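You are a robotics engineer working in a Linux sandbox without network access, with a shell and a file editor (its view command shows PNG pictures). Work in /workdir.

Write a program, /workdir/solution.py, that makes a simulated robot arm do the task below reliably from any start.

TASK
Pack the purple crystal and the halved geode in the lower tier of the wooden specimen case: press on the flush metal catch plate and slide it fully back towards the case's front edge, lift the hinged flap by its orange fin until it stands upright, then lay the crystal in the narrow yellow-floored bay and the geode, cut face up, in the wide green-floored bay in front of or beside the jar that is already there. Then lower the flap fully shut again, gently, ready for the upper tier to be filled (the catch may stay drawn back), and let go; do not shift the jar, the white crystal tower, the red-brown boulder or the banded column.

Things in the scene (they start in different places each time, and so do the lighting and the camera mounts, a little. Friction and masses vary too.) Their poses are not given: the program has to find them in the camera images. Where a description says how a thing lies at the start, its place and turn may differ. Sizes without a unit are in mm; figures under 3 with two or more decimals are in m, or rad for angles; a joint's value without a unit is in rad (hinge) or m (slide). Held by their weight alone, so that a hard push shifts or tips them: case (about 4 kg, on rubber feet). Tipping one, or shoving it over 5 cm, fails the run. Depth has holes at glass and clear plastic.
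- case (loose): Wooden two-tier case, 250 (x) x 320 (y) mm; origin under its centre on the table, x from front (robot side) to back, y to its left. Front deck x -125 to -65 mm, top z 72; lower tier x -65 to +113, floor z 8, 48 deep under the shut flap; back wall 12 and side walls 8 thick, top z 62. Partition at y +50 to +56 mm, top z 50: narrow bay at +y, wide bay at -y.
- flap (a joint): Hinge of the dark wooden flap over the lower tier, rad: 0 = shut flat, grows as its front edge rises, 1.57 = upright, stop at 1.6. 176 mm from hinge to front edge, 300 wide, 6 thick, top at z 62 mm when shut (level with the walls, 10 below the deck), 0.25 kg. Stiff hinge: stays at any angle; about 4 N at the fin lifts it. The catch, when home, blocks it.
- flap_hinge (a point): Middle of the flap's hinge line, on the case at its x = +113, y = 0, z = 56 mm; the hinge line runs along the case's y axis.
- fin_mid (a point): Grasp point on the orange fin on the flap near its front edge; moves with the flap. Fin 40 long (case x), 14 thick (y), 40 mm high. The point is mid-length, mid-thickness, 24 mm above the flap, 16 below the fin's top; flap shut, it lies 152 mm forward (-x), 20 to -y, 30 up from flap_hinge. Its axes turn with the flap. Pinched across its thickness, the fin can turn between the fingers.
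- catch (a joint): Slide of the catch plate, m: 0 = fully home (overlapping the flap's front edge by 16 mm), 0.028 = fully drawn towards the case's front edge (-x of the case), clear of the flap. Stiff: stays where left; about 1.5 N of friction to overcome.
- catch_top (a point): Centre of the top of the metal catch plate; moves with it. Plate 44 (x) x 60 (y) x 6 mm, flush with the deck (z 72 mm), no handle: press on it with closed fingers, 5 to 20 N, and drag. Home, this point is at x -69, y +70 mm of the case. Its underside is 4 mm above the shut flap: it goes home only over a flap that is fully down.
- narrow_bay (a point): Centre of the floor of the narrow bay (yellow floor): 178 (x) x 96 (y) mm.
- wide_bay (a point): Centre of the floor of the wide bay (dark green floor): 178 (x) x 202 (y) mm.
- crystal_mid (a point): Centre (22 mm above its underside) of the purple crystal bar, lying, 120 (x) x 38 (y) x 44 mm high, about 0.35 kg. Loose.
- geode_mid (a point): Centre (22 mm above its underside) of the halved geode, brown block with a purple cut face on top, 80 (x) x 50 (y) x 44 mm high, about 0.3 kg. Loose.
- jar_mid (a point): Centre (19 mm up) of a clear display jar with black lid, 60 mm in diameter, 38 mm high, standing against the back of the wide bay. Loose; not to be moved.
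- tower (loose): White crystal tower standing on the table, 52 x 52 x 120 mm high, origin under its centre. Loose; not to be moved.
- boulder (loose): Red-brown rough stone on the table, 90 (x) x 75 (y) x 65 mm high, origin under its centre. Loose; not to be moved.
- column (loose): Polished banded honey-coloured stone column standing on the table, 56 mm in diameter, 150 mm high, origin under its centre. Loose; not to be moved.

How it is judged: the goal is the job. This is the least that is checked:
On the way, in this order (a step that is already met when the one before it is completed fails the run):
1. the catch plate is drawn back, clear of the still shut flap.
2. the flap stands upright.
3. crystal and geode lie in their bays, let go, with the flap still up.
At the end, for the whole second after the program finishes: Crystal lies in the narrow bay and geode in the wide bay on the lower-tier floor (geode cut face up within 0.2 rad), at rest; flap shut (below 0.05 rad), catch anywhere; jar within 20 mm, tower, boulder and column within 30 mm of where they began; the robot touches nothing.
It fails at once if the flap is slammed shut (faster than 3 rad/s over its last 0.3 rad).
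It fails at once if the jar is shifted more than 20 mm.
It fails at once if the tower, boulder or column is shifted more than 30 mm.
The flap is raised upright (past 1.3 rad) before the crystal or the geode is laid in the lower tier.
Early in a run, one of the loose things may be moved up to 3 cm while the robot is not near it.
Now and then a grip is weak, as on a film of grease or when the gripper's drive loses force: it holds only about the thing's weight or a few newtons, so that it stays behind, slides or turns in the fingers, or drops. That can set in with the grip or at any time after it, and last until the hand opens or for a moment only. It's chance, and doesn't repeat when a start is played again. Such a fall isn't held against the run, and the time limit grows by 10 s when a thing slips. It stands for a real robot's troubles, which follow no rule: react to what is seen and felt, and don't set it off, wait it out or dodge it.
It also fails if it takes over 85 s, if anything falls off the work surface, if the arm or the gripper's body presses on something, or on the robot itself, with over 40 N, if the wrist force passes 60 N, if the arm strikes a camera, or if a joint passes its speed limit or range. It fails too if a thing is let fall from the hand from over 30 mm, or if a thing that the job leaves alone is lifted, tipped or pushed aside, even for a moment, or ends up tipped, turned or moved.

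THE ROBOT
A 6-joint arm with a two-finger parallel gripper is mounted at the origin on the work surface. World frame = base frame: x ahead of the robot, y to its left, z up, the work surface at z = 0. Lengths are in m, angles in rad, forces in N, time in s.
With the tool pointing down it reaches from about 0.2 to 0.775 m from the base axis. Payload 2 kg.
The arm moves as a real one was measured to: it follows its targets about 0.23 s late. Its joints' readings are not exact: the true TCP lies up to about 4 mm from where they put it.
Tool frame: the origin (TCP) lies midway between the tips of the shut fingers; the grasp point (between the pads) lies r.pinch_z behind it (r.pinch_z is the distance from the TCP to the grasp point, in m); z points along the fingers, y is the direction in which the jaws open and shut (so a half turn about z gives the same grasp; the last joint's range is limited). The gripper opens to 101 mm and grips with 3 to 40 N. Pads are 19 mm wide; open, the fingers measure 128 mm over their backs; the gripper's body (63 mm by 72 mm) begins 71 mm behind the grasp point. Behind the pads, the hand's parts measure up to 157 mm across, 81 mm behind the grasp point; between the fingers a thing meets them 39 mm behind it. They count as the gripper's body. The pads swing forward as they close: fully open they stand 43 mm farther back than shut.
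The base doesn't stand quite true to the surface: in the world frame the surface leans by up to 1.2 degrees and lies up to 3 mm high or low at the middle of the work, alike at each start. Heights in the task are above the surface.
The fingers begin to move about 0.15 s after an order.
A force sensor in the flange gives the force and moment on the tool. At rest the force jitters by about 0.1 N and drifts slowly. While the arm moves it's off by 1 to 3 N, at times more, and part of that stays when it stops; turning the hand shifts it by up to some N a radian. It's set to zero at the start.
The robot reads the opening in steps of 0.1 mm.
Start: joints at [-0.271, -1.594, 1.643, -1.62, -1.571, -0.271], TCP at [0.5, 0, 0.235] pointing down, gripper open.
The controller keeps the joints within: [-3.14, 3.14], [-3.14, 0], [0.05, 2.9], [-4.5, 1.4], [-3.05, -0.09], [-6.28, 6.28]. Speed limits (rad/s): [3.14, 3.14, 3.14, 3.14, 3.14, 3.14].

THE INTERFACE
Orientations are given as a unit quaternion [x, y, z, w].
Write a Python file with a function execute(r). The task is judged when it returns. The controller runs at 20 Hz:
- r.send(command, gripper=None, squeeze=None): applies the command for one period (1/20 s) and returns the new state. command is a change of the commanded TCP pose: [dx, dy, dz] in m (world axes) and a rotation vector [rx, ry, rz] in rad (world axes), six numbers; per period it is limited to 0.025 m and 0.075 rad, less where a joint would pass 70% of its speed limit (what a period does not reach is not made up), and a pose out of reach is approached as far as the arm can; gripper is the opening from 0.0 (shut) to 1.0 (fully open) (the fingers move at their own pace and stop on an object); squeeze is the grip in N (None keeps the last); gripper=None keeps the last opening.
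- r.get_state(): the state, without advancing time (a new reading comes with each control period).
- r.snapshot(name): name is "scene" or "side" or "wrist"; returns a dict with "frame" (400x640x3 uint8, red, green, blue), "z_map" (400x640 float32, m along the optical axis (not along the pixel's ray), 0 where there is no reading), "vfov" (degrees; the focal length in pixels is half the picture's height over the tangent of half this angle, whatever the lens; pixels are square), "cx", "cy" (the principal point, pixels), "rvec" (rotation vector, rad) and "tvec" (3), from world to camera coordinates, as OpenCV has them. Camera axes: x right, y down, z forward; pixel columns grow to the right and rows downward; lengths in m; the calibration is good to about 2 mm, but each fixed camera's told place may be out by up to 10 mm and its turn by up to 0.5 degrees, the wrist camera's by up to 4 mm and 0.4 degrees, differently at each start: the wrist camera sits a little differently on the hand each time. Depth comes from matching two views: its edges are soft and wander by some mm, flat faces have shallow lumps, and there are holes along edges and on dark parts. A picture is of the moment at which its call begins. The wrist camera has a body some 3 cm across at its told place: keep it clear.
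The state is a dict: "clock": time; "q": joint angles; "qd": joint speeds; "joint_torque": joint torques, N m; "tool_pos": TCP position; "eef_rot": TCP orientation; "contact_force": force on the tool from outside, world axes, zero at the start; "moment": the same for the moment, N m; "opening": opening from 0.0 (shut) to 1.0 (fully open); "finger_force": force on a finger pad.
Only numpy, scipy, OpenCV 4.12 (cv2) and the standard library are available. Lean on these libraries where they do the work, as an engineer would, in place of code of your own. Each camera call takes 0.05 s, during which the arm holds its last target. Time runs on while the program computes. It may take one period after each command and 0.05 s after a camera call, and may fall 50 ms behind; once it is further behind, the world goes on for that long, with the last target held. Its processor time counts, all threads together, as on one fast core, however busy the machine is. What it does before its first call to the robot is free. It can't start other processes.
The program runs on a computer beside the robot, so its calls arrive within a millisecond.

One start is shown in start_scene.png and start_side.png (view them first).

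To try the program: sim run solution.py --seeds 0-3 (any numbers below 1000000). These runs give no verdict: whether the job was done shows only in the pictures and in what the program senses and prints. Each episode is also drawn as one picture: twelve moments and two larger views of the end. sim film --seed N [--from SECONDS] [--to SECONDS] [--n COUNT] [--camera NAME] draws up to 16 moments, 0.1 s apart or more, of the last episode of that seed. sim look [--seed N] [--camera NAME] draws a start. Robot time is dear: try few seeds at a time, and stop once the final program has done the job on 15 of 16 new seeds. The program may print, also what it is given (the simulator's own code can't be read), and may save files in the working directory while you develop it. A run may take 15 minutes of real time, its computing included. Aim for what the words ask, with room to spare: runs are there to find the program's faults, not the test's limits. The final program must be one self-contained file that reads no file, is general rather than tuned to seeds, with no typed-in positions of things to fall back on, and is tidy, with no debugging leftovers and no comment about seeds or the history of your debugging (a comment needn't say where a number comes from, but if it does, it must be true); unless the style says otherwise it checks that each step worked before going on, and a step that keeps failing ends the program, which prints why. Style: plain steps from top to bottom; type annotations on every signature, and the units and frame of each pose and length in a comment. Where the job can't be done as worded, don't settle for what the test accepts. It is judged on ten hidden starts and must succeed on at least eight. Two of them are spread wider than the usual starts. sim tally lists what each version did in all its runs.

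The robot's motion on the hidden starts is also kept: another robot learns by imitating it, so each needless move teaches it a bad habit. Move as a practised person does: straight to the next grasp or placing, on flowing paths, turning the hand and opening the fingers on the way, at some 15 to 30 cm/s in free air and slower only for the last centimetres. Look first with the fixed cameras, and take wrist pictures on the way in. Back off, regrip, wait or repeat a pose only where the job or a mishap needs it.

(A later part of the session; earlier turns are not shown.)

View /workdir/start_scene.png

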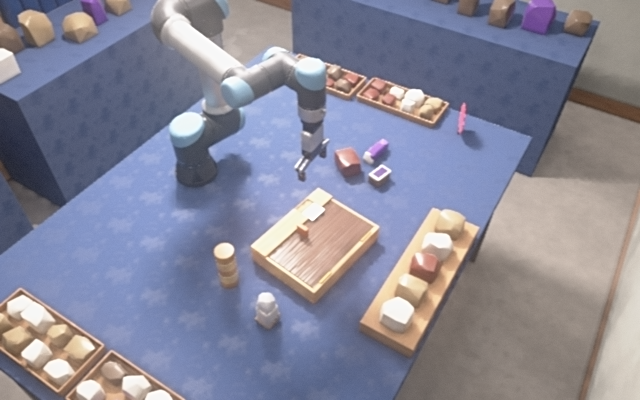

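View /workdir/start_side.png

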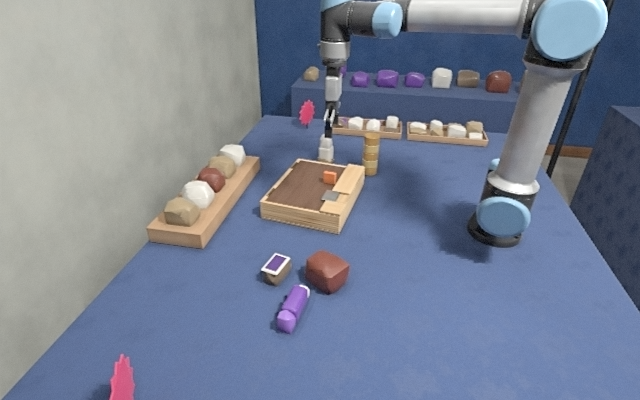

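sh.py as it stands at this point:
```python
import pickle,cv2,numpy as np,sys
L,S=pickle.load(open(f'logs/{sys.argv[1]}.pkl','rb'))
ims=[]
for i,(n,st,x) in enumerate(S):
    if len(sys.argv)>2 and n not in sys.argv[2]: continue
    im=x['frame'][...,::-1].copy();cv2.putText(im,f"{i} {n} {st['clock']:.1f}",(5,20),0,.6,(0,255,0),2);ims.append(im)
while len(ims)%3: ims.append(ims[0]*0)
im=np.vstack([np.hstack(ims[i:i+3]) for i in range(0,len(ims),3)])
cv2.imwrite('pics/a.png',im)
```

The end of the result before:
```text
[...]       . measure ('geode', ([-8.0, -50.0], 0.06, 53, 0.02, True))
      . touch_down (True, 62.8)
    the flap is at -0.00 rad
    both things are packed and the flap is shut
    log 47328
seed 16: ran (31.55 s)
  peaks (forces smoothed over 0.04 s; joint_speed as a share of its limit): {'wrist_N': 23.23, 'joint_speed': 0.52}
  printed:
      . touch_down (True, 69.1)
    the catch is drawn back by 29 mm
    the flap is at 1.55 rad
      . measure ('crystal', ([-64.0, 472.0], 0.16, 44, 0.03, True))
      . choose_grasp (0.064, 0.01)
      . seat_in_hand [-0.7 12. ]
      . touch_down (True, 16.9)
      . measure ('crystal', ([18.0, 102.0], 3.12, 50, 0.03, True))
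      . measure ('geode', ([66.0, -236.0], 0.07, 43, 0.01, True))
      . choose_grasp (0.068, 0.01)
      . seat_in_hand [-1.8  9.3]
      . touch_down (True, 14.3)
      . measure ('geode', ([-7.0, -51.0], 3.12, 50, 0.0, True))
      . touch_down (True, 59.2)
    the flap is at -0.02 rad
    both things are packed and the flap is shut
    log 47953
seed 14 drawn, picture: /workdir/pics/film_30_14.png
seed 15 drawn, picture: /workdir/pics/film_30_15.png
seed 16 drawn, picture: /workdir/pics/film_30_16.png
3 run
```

```bash
cd /workdir; sim run solution.py --seeds 100-107; sim tally | tail -3
```

```text
seed 100: ran (31.05 s)
  peaks (forces smoothed over 0.04 s; joint_speed as a share of its limit): {'wrist_N': 21.87, 'joint_speed': 0.33}
  printed:
    the catch is drawn back by 28 mm
    the flap is at 1.55 rad
    the flap is at -0.00 rad
    both things are packed and the flap is shut
seed 101: ran (31.17 s, 0.07 s of it while the program computed)
  peaks (forces smoothed over 0.04 s; joint_speed as a share of its limit): {'wrist_N': 18.7, 'joint_speed': 0.54}
  printed:
    the catch is drawn back by 28 mm
    the flap is at 1.55 rad
    the flap is at -0.00 rad
    both things are packed and the flap is shut
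seed 102: ran (31.2 s)
  peaks (forces smoothed over 0.04 s; joint_speed as a share of its limit): {'wrist_N': 21.23, 'joint_speed': 0.56}
  printed:
    the catch is drawn back by 29 mm
    the flap is at 1.55 rad
    the flap is at -0.00 rad
    both things are packed and the flap is shut
seed 103: ran (29.5 s)
  peaks (forces smoothed over 0.04 s; joint_speed as a share of its limit): {'wrist_N': 20.49, 'joint_speed': 0.36}
  printed:
    the catch is drawn back by 29 mm
    the flap is at 1.55 rad
    the flap is at -0.01 rad
    both things are packed and the flap is shut
seed 104: ran (31.75 s)
  peaks (forces smoothed over 0.04 s; joint_speed as a share of its limit): {'wrist_N': 26.82, 'joint_speed': 0.55}
  printed:
    the catch is drawn back by 29 mm
    the flap is at 1.55 rad
    the flap is at -0.00 rad
    both things are packed and the flap is shut
seed 105: ran (31.75 s)
  peaks (forces smoothed over 0.04 s; joint_speed as a share of its limit): {'wrist_N': 22.07, 'joint_speed': 0.38}
  printed:
    the catch is drawn back by 27 mm
    the flap is at 1.55 rad
    the flap is at 0.00 rad
    both things are packed and the flap is shut
seed 106: ran (32.9 s)
  peaks (forces smoothed over 0.04 s; joint_speed as a share of its limit): {'wrist_N': 21.69, 'joint_speed': 0.53}
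  printed:
    the catch is drawn back by 29 mm
    the flap is at 1.55 rad
    the flap is at -0.01 rad
    both things are packed and the flap is shut
seed 107: ran (31.05 s)
  peaks (forces smoothed over 0.04 s; joint_speed as a share of its limit): {'wrist_N': 21.47, 'joint_speed': 0.38}
  printed:
    the catch is drawn back by 29 mm
    the flap is at 1.55 rad
    the flap is at -0.01 rad
    both things are packed and the flap is shut
seed 100 drawn, picture: /workdir/pics/film_38_100.png
seed 101 drawn, picture: /workdir/pics/film_38_101.png
seed 102 drawn, picture: /workdir/pics/film_38_102.png
seed 103 drawn, picture: /workdir/pics/film_38_103.png
seed 104 drawn, picture: /workdir/pics/film_38_104.png
seed 105 drawn, picture: /workdir/pics/film_38_105.png
seed 106 drawn, picture: /workdir/pics/film_38_106.png
seed 107 drawn, picture: /workdir/pics/film_38_107.png
8 run
version 8, devi.py: 1 runs, on seeds 10; peak wrist force 22 N, highest fall 114 mm, largest shift of a thing to be left alone 0 mm
version 9, dev.py: 3 runs, on seeds 14-16; peak wrist force 23 N, highest fall 0 mm, largest shift of a thing to be left alone 0 mm
version 10, solution.py as it stands: 8 runs, on seeds 100-107; peak wrist force 27 N, highest fall 0 mm, largest shift of a thing to be left alone 0 mm
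```

```bash
cd /workdir; sim run solution.py --seeds 108-115; sim tally
```

View /workdir/pics/film_38_104.png

```text
seed 108: ran (35.7 s)
  peaks (forces smoothed over 0.04 s; joint_speed as a share of its limit): {'wrist_N': 19.41, 'joint_speed': 0.56}
  printed:
    the catch is drawn back by 28 mm
    the flap is at 1.55 rad
    the crystal is not held
    the flap is at -0.00 rad
    both things are packed and the flap is shut
seed 109: ran (31.3 s)
  peaks (forces smoothed over 0.04 s; joint_speed as a share of its limit): {'wrist_N': 25.22, 'joint_speed': 0.37}
  printed:
    the catch is drawn back by 30 mm
    the flap is at 1.55 rad
    the flap is at -0.01 rad
    both things are packed and the flap is shut
seed 110: ran (30.85 s)
  peaks (forces smoothed over 0.04 s; joint_speed as a share of its limit): {'wrist_N': 17.43, 'joint_speed': 0.56}
  printed:
    the catch is drawn back by 29 mm
    the flap is at 1.54 rad
    the flap is at 0.01 rad
    both things are packed and the flap is shut
seed 111: ran (31.2 s)
  peaks (forces smoothed over 0.04 s; joint_speed as a share of its limit): {'wrist_N': 22.32, 'joint_speed': 0.58}
  printed:
    the catch is drawn back by 28 mm
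    the flap is at 1.55 rad
    the flap is at 0.00 rad
    both things are packed and the flap is shut
seed 112: ran (29.4 s)
  peaks (forces smoothed over 0.04 s; joint_speed as a share of its limit): {'wrist_N': 26.04, 'joint_speed': 0.55}
  printed:
    the catch is drawn back by 28 mm
    the flap is at 1.55 rad
    the flap is at -0.00 rad
    both things are packed and the flap is shut
seed 113: ran (31.7 s)
  peaks (forces smoothed over 0.04 s; joint_speed as a share of its limit): {'wrist_N': 22.26, 'joint_speed': 0.52}
  printed:
    the catch is drawn back by 29 mm
    the flap is at 1.55 rad
    the flap is at -0.01 rad
    both things are packed and the flap is shut
seed 114: ran (30.85 s)
  peaks (forces smoothed over 0.04 s; joint_speed as a share of its limit): {'wrist_N': 25.26, 'joint_speed': 0.52}
  printed:
    the catch is drawn back by 29 mm
    the flap is at 1.55 rad
    the flap is at -0.01 rad
    both things are packed and the flap is shut
seed 115: ran (30.35 s)
  peaks (forces smoothed over 0.04 s; joint_speed as a share of its limit): {'wrist_N': 24.25, 'joint_speed': 0.52}
  printed:
    the catch is drawn back by 30 mm
    the flap is at 1.55 rad
    the flap is at -0.01 rad
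    both things are packed and the flap is shut
seed 108 drawn, picture: /workdir/pics/film_46_108.png
seed 109 drawn, picture: /workdir/pics/film_46_109.png
seed 110 drawn, picture: /workdir/pics/film_46_110.png
seed 111 drawn, picture: /workdir/pics/film_46_111.png
seed 112 drawn, picture: /workdir/pics/film_46_112.png
seed 113 drawn, picture: /workdir/pics/film_46_113.png
seed 114 drawn, picture: /workdir/pics/film_46_114.png
seed 115 drawn, picture: /workdir/pics/film_46_115.png
8 run
version 1, cap.py: 8 runs, on seeds 0-7; peak wrist force 0 N, highest fall 0 mm, largest shift of a thing to be left alone 0 mm
version 2, dyn.py: 1 runs, on seeds 0; peak wrist force 1 N, highest fall 0 mm, largest shift of a thing to be left alone 0 mm
version 3, e1.py: 1 runs, on seeds 0; peak wrist force 20 N, highest fall 0 mm, largest shift of a thing to be left alone 0 mm
version 4, dev.py: 2 runs, on seeds 0-1; peak wrist force 36 N, highest fall 0 mm, largest shift of a thing to be left alone 0 mm
version 5, dev.py: 6 runs, on seeds 2-7; peak wrist force 19 N, highest fall 0 mm, largest shift of a thing to be left alone 0 mm
version 6, dev.py: 6 runs, on seeds 8-13; peak wrist force 26 N, highest fall 0 mm, largest shift of a thing to be left alone 0 mm
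version 7, devi.py: 2 runs, on seeds 9-10; peak wrist force 50 N, highest fall 56 mm, largest shift of a thing to be left alone 1 mm
version 8, devi.py: 1 runs, on seeds 10; peak wrist force 22 N, highest fall 114 mm, largest shift of a thing to be left alone 0 mm
version 9, dev.py: 3 runs, on seeds 14-16; peak wrist force 23 N, highest fall 0 mm, largest shift of a thing to be left alone 0 mm
version 10, solution.py as it stands: 16 runs, on seeds 100-115; peak wrist force 27 N, highest fall 11 mm, largest shift of a thing to be left alone 0 mm
```

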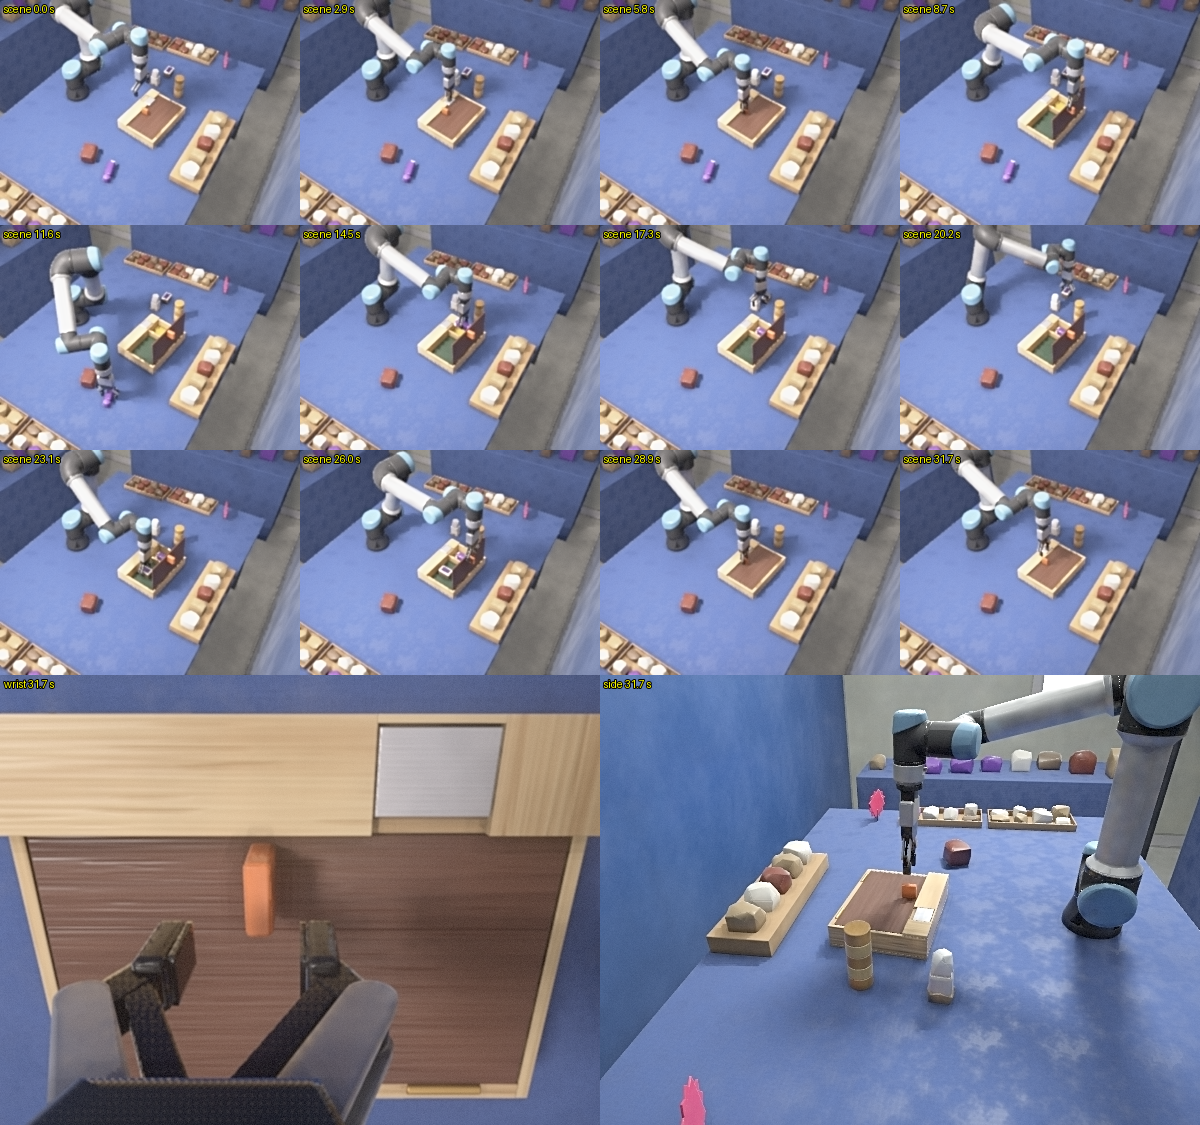

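```bash
cd /workdir; sim film --seed 108 --from 10 --to 17 --n 16 --camera wrist; python3 - <<'E'
import cv2,numpy as np
t=[]
for s in range(100,116):
    im=cv2.imread(f'pics/film_{38 if s<108 else 46}_{s}.png');a=cv2.resize(im[450:675,300:600],(300,225));b=cv2.resize(im[675:,:600],(300,225))
    x=np.hstack([a,b]);cv2.putText(x,str(s),(250,215),0,.7,(0,255,0),2);t.append(x)
t+= [t[0]*0]*2
cv2.imwrite('pics/a.png',np.vstack([np.hstack(t[i:i+3]) for i in range(0,18,3)]))
E
grep -n "print(\|seed\|open(" solution.py; cp "$(ls -t pics/*108* | head -1)" pics/b.png
```

View /workdir/pics/a.png

View /workdir/pics/b.png

```text
picture: /workdir/pics/part_0_108.png
458:    seed = max(patches, key=lambda patch: patch[0])[1] if patches else guess
459:    local = seed.from_table(points)
471:    frame, score = best_rectangle(points, (seed.x, seed.y), 0.1, 0.004, (length, width), np.arange(0, np.pi, 0.13))
481:    top += seed.from_table(frame.origin())[:2] @ slopes
916:        print(f"the catch is drawn back by {travel * 1000:.0f} mm")
978:        print(f"the flap is at {angle:.2f} rad")
1123:            print(f"the {thing.name} is not where it was last seen")
1131:            print(f"the {thing.name} is not held")
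1141:        print(f"the {thing.name} does not lie right")
1174:        print("both things are packed and the flap is shut")
1176:        print(f"stopped: {reason}")
```

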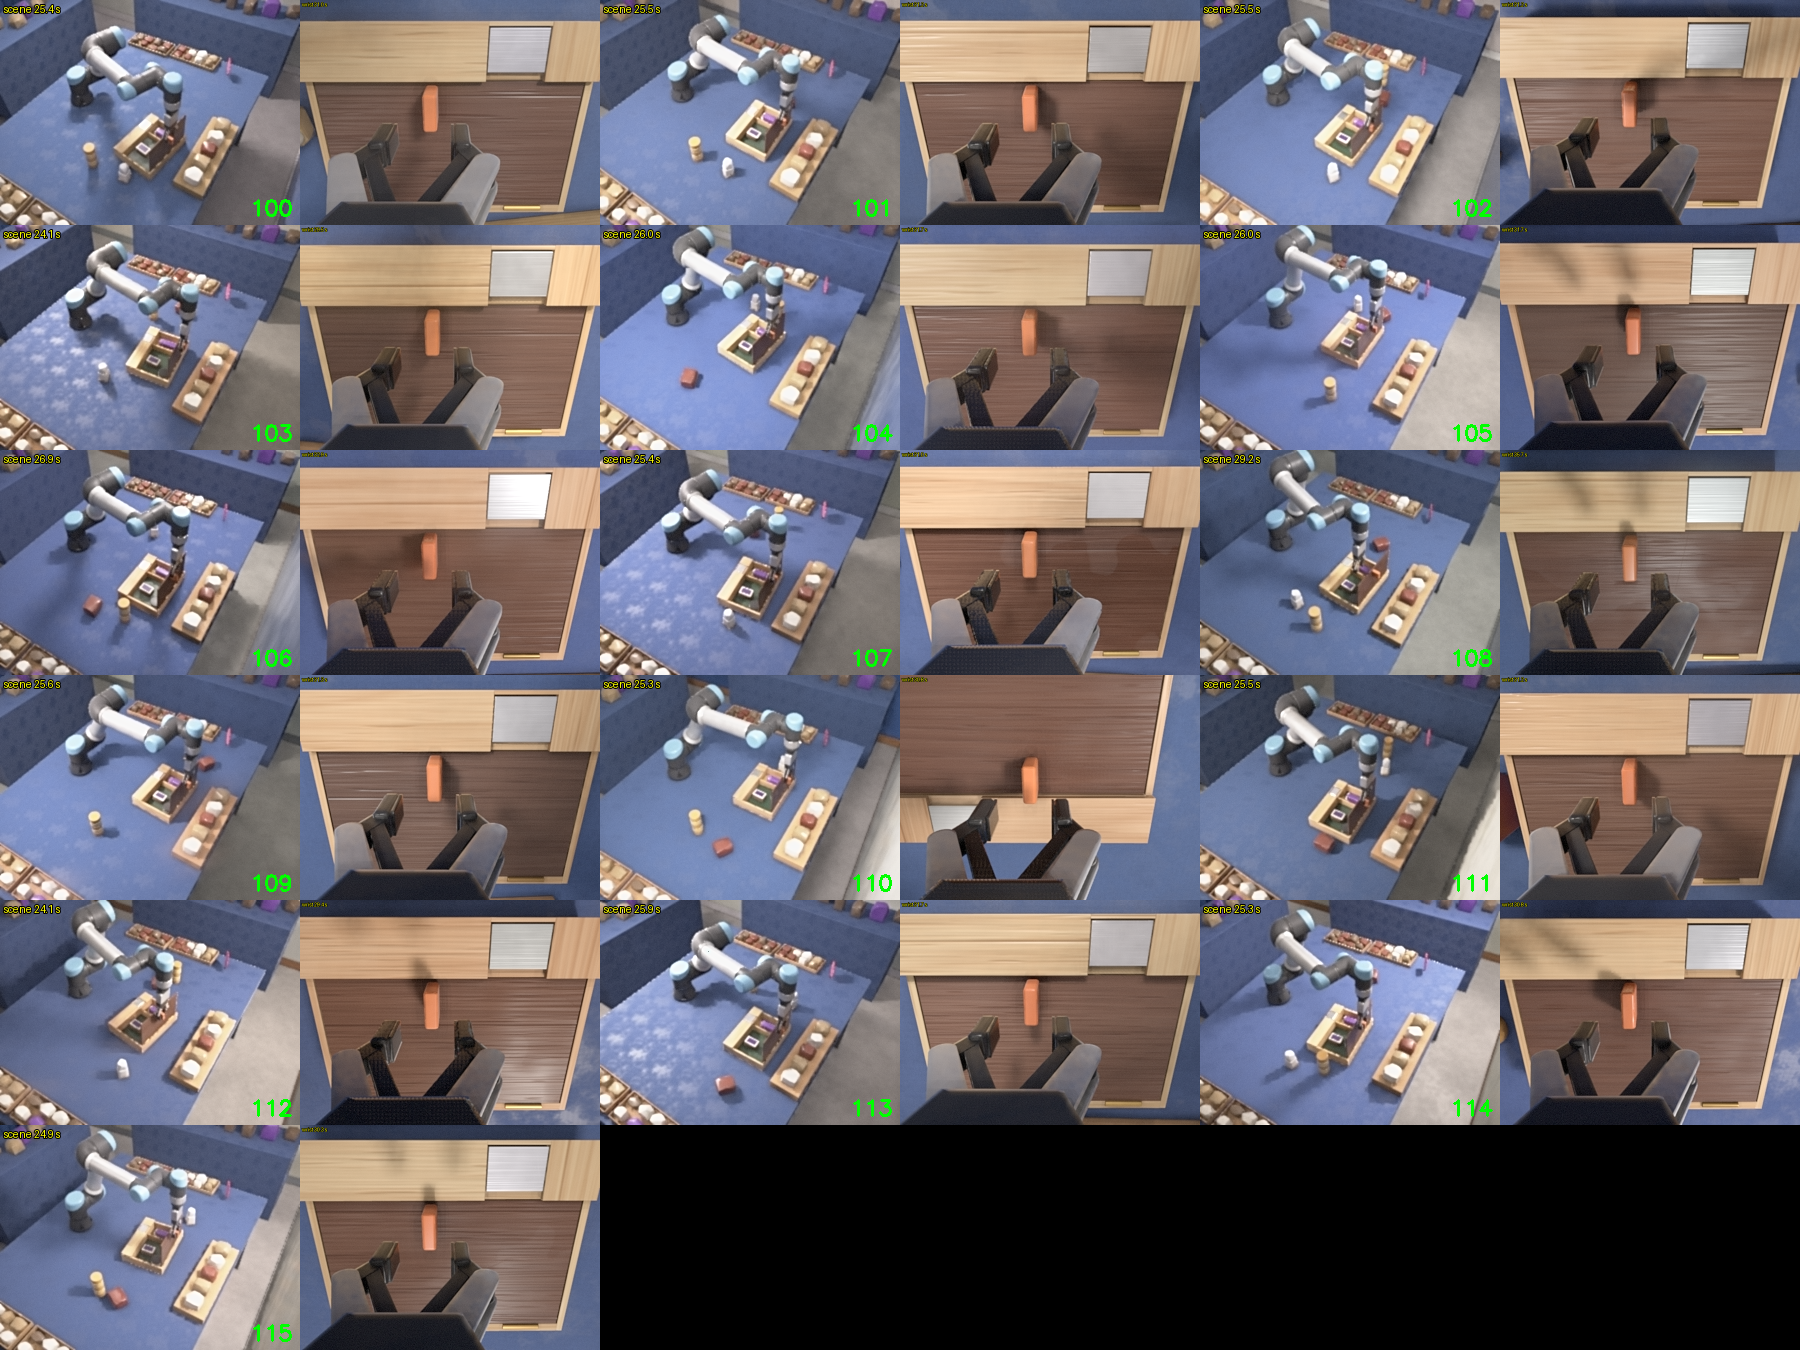

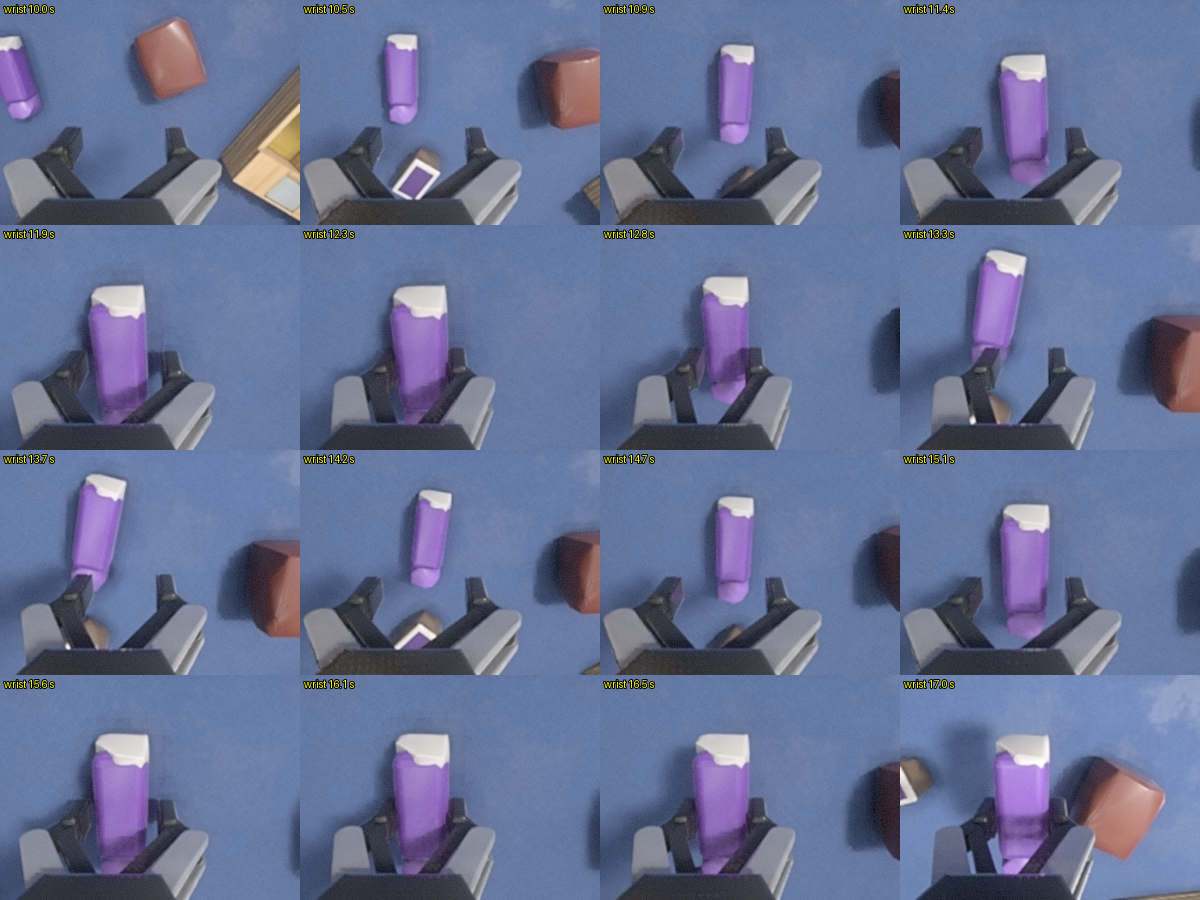

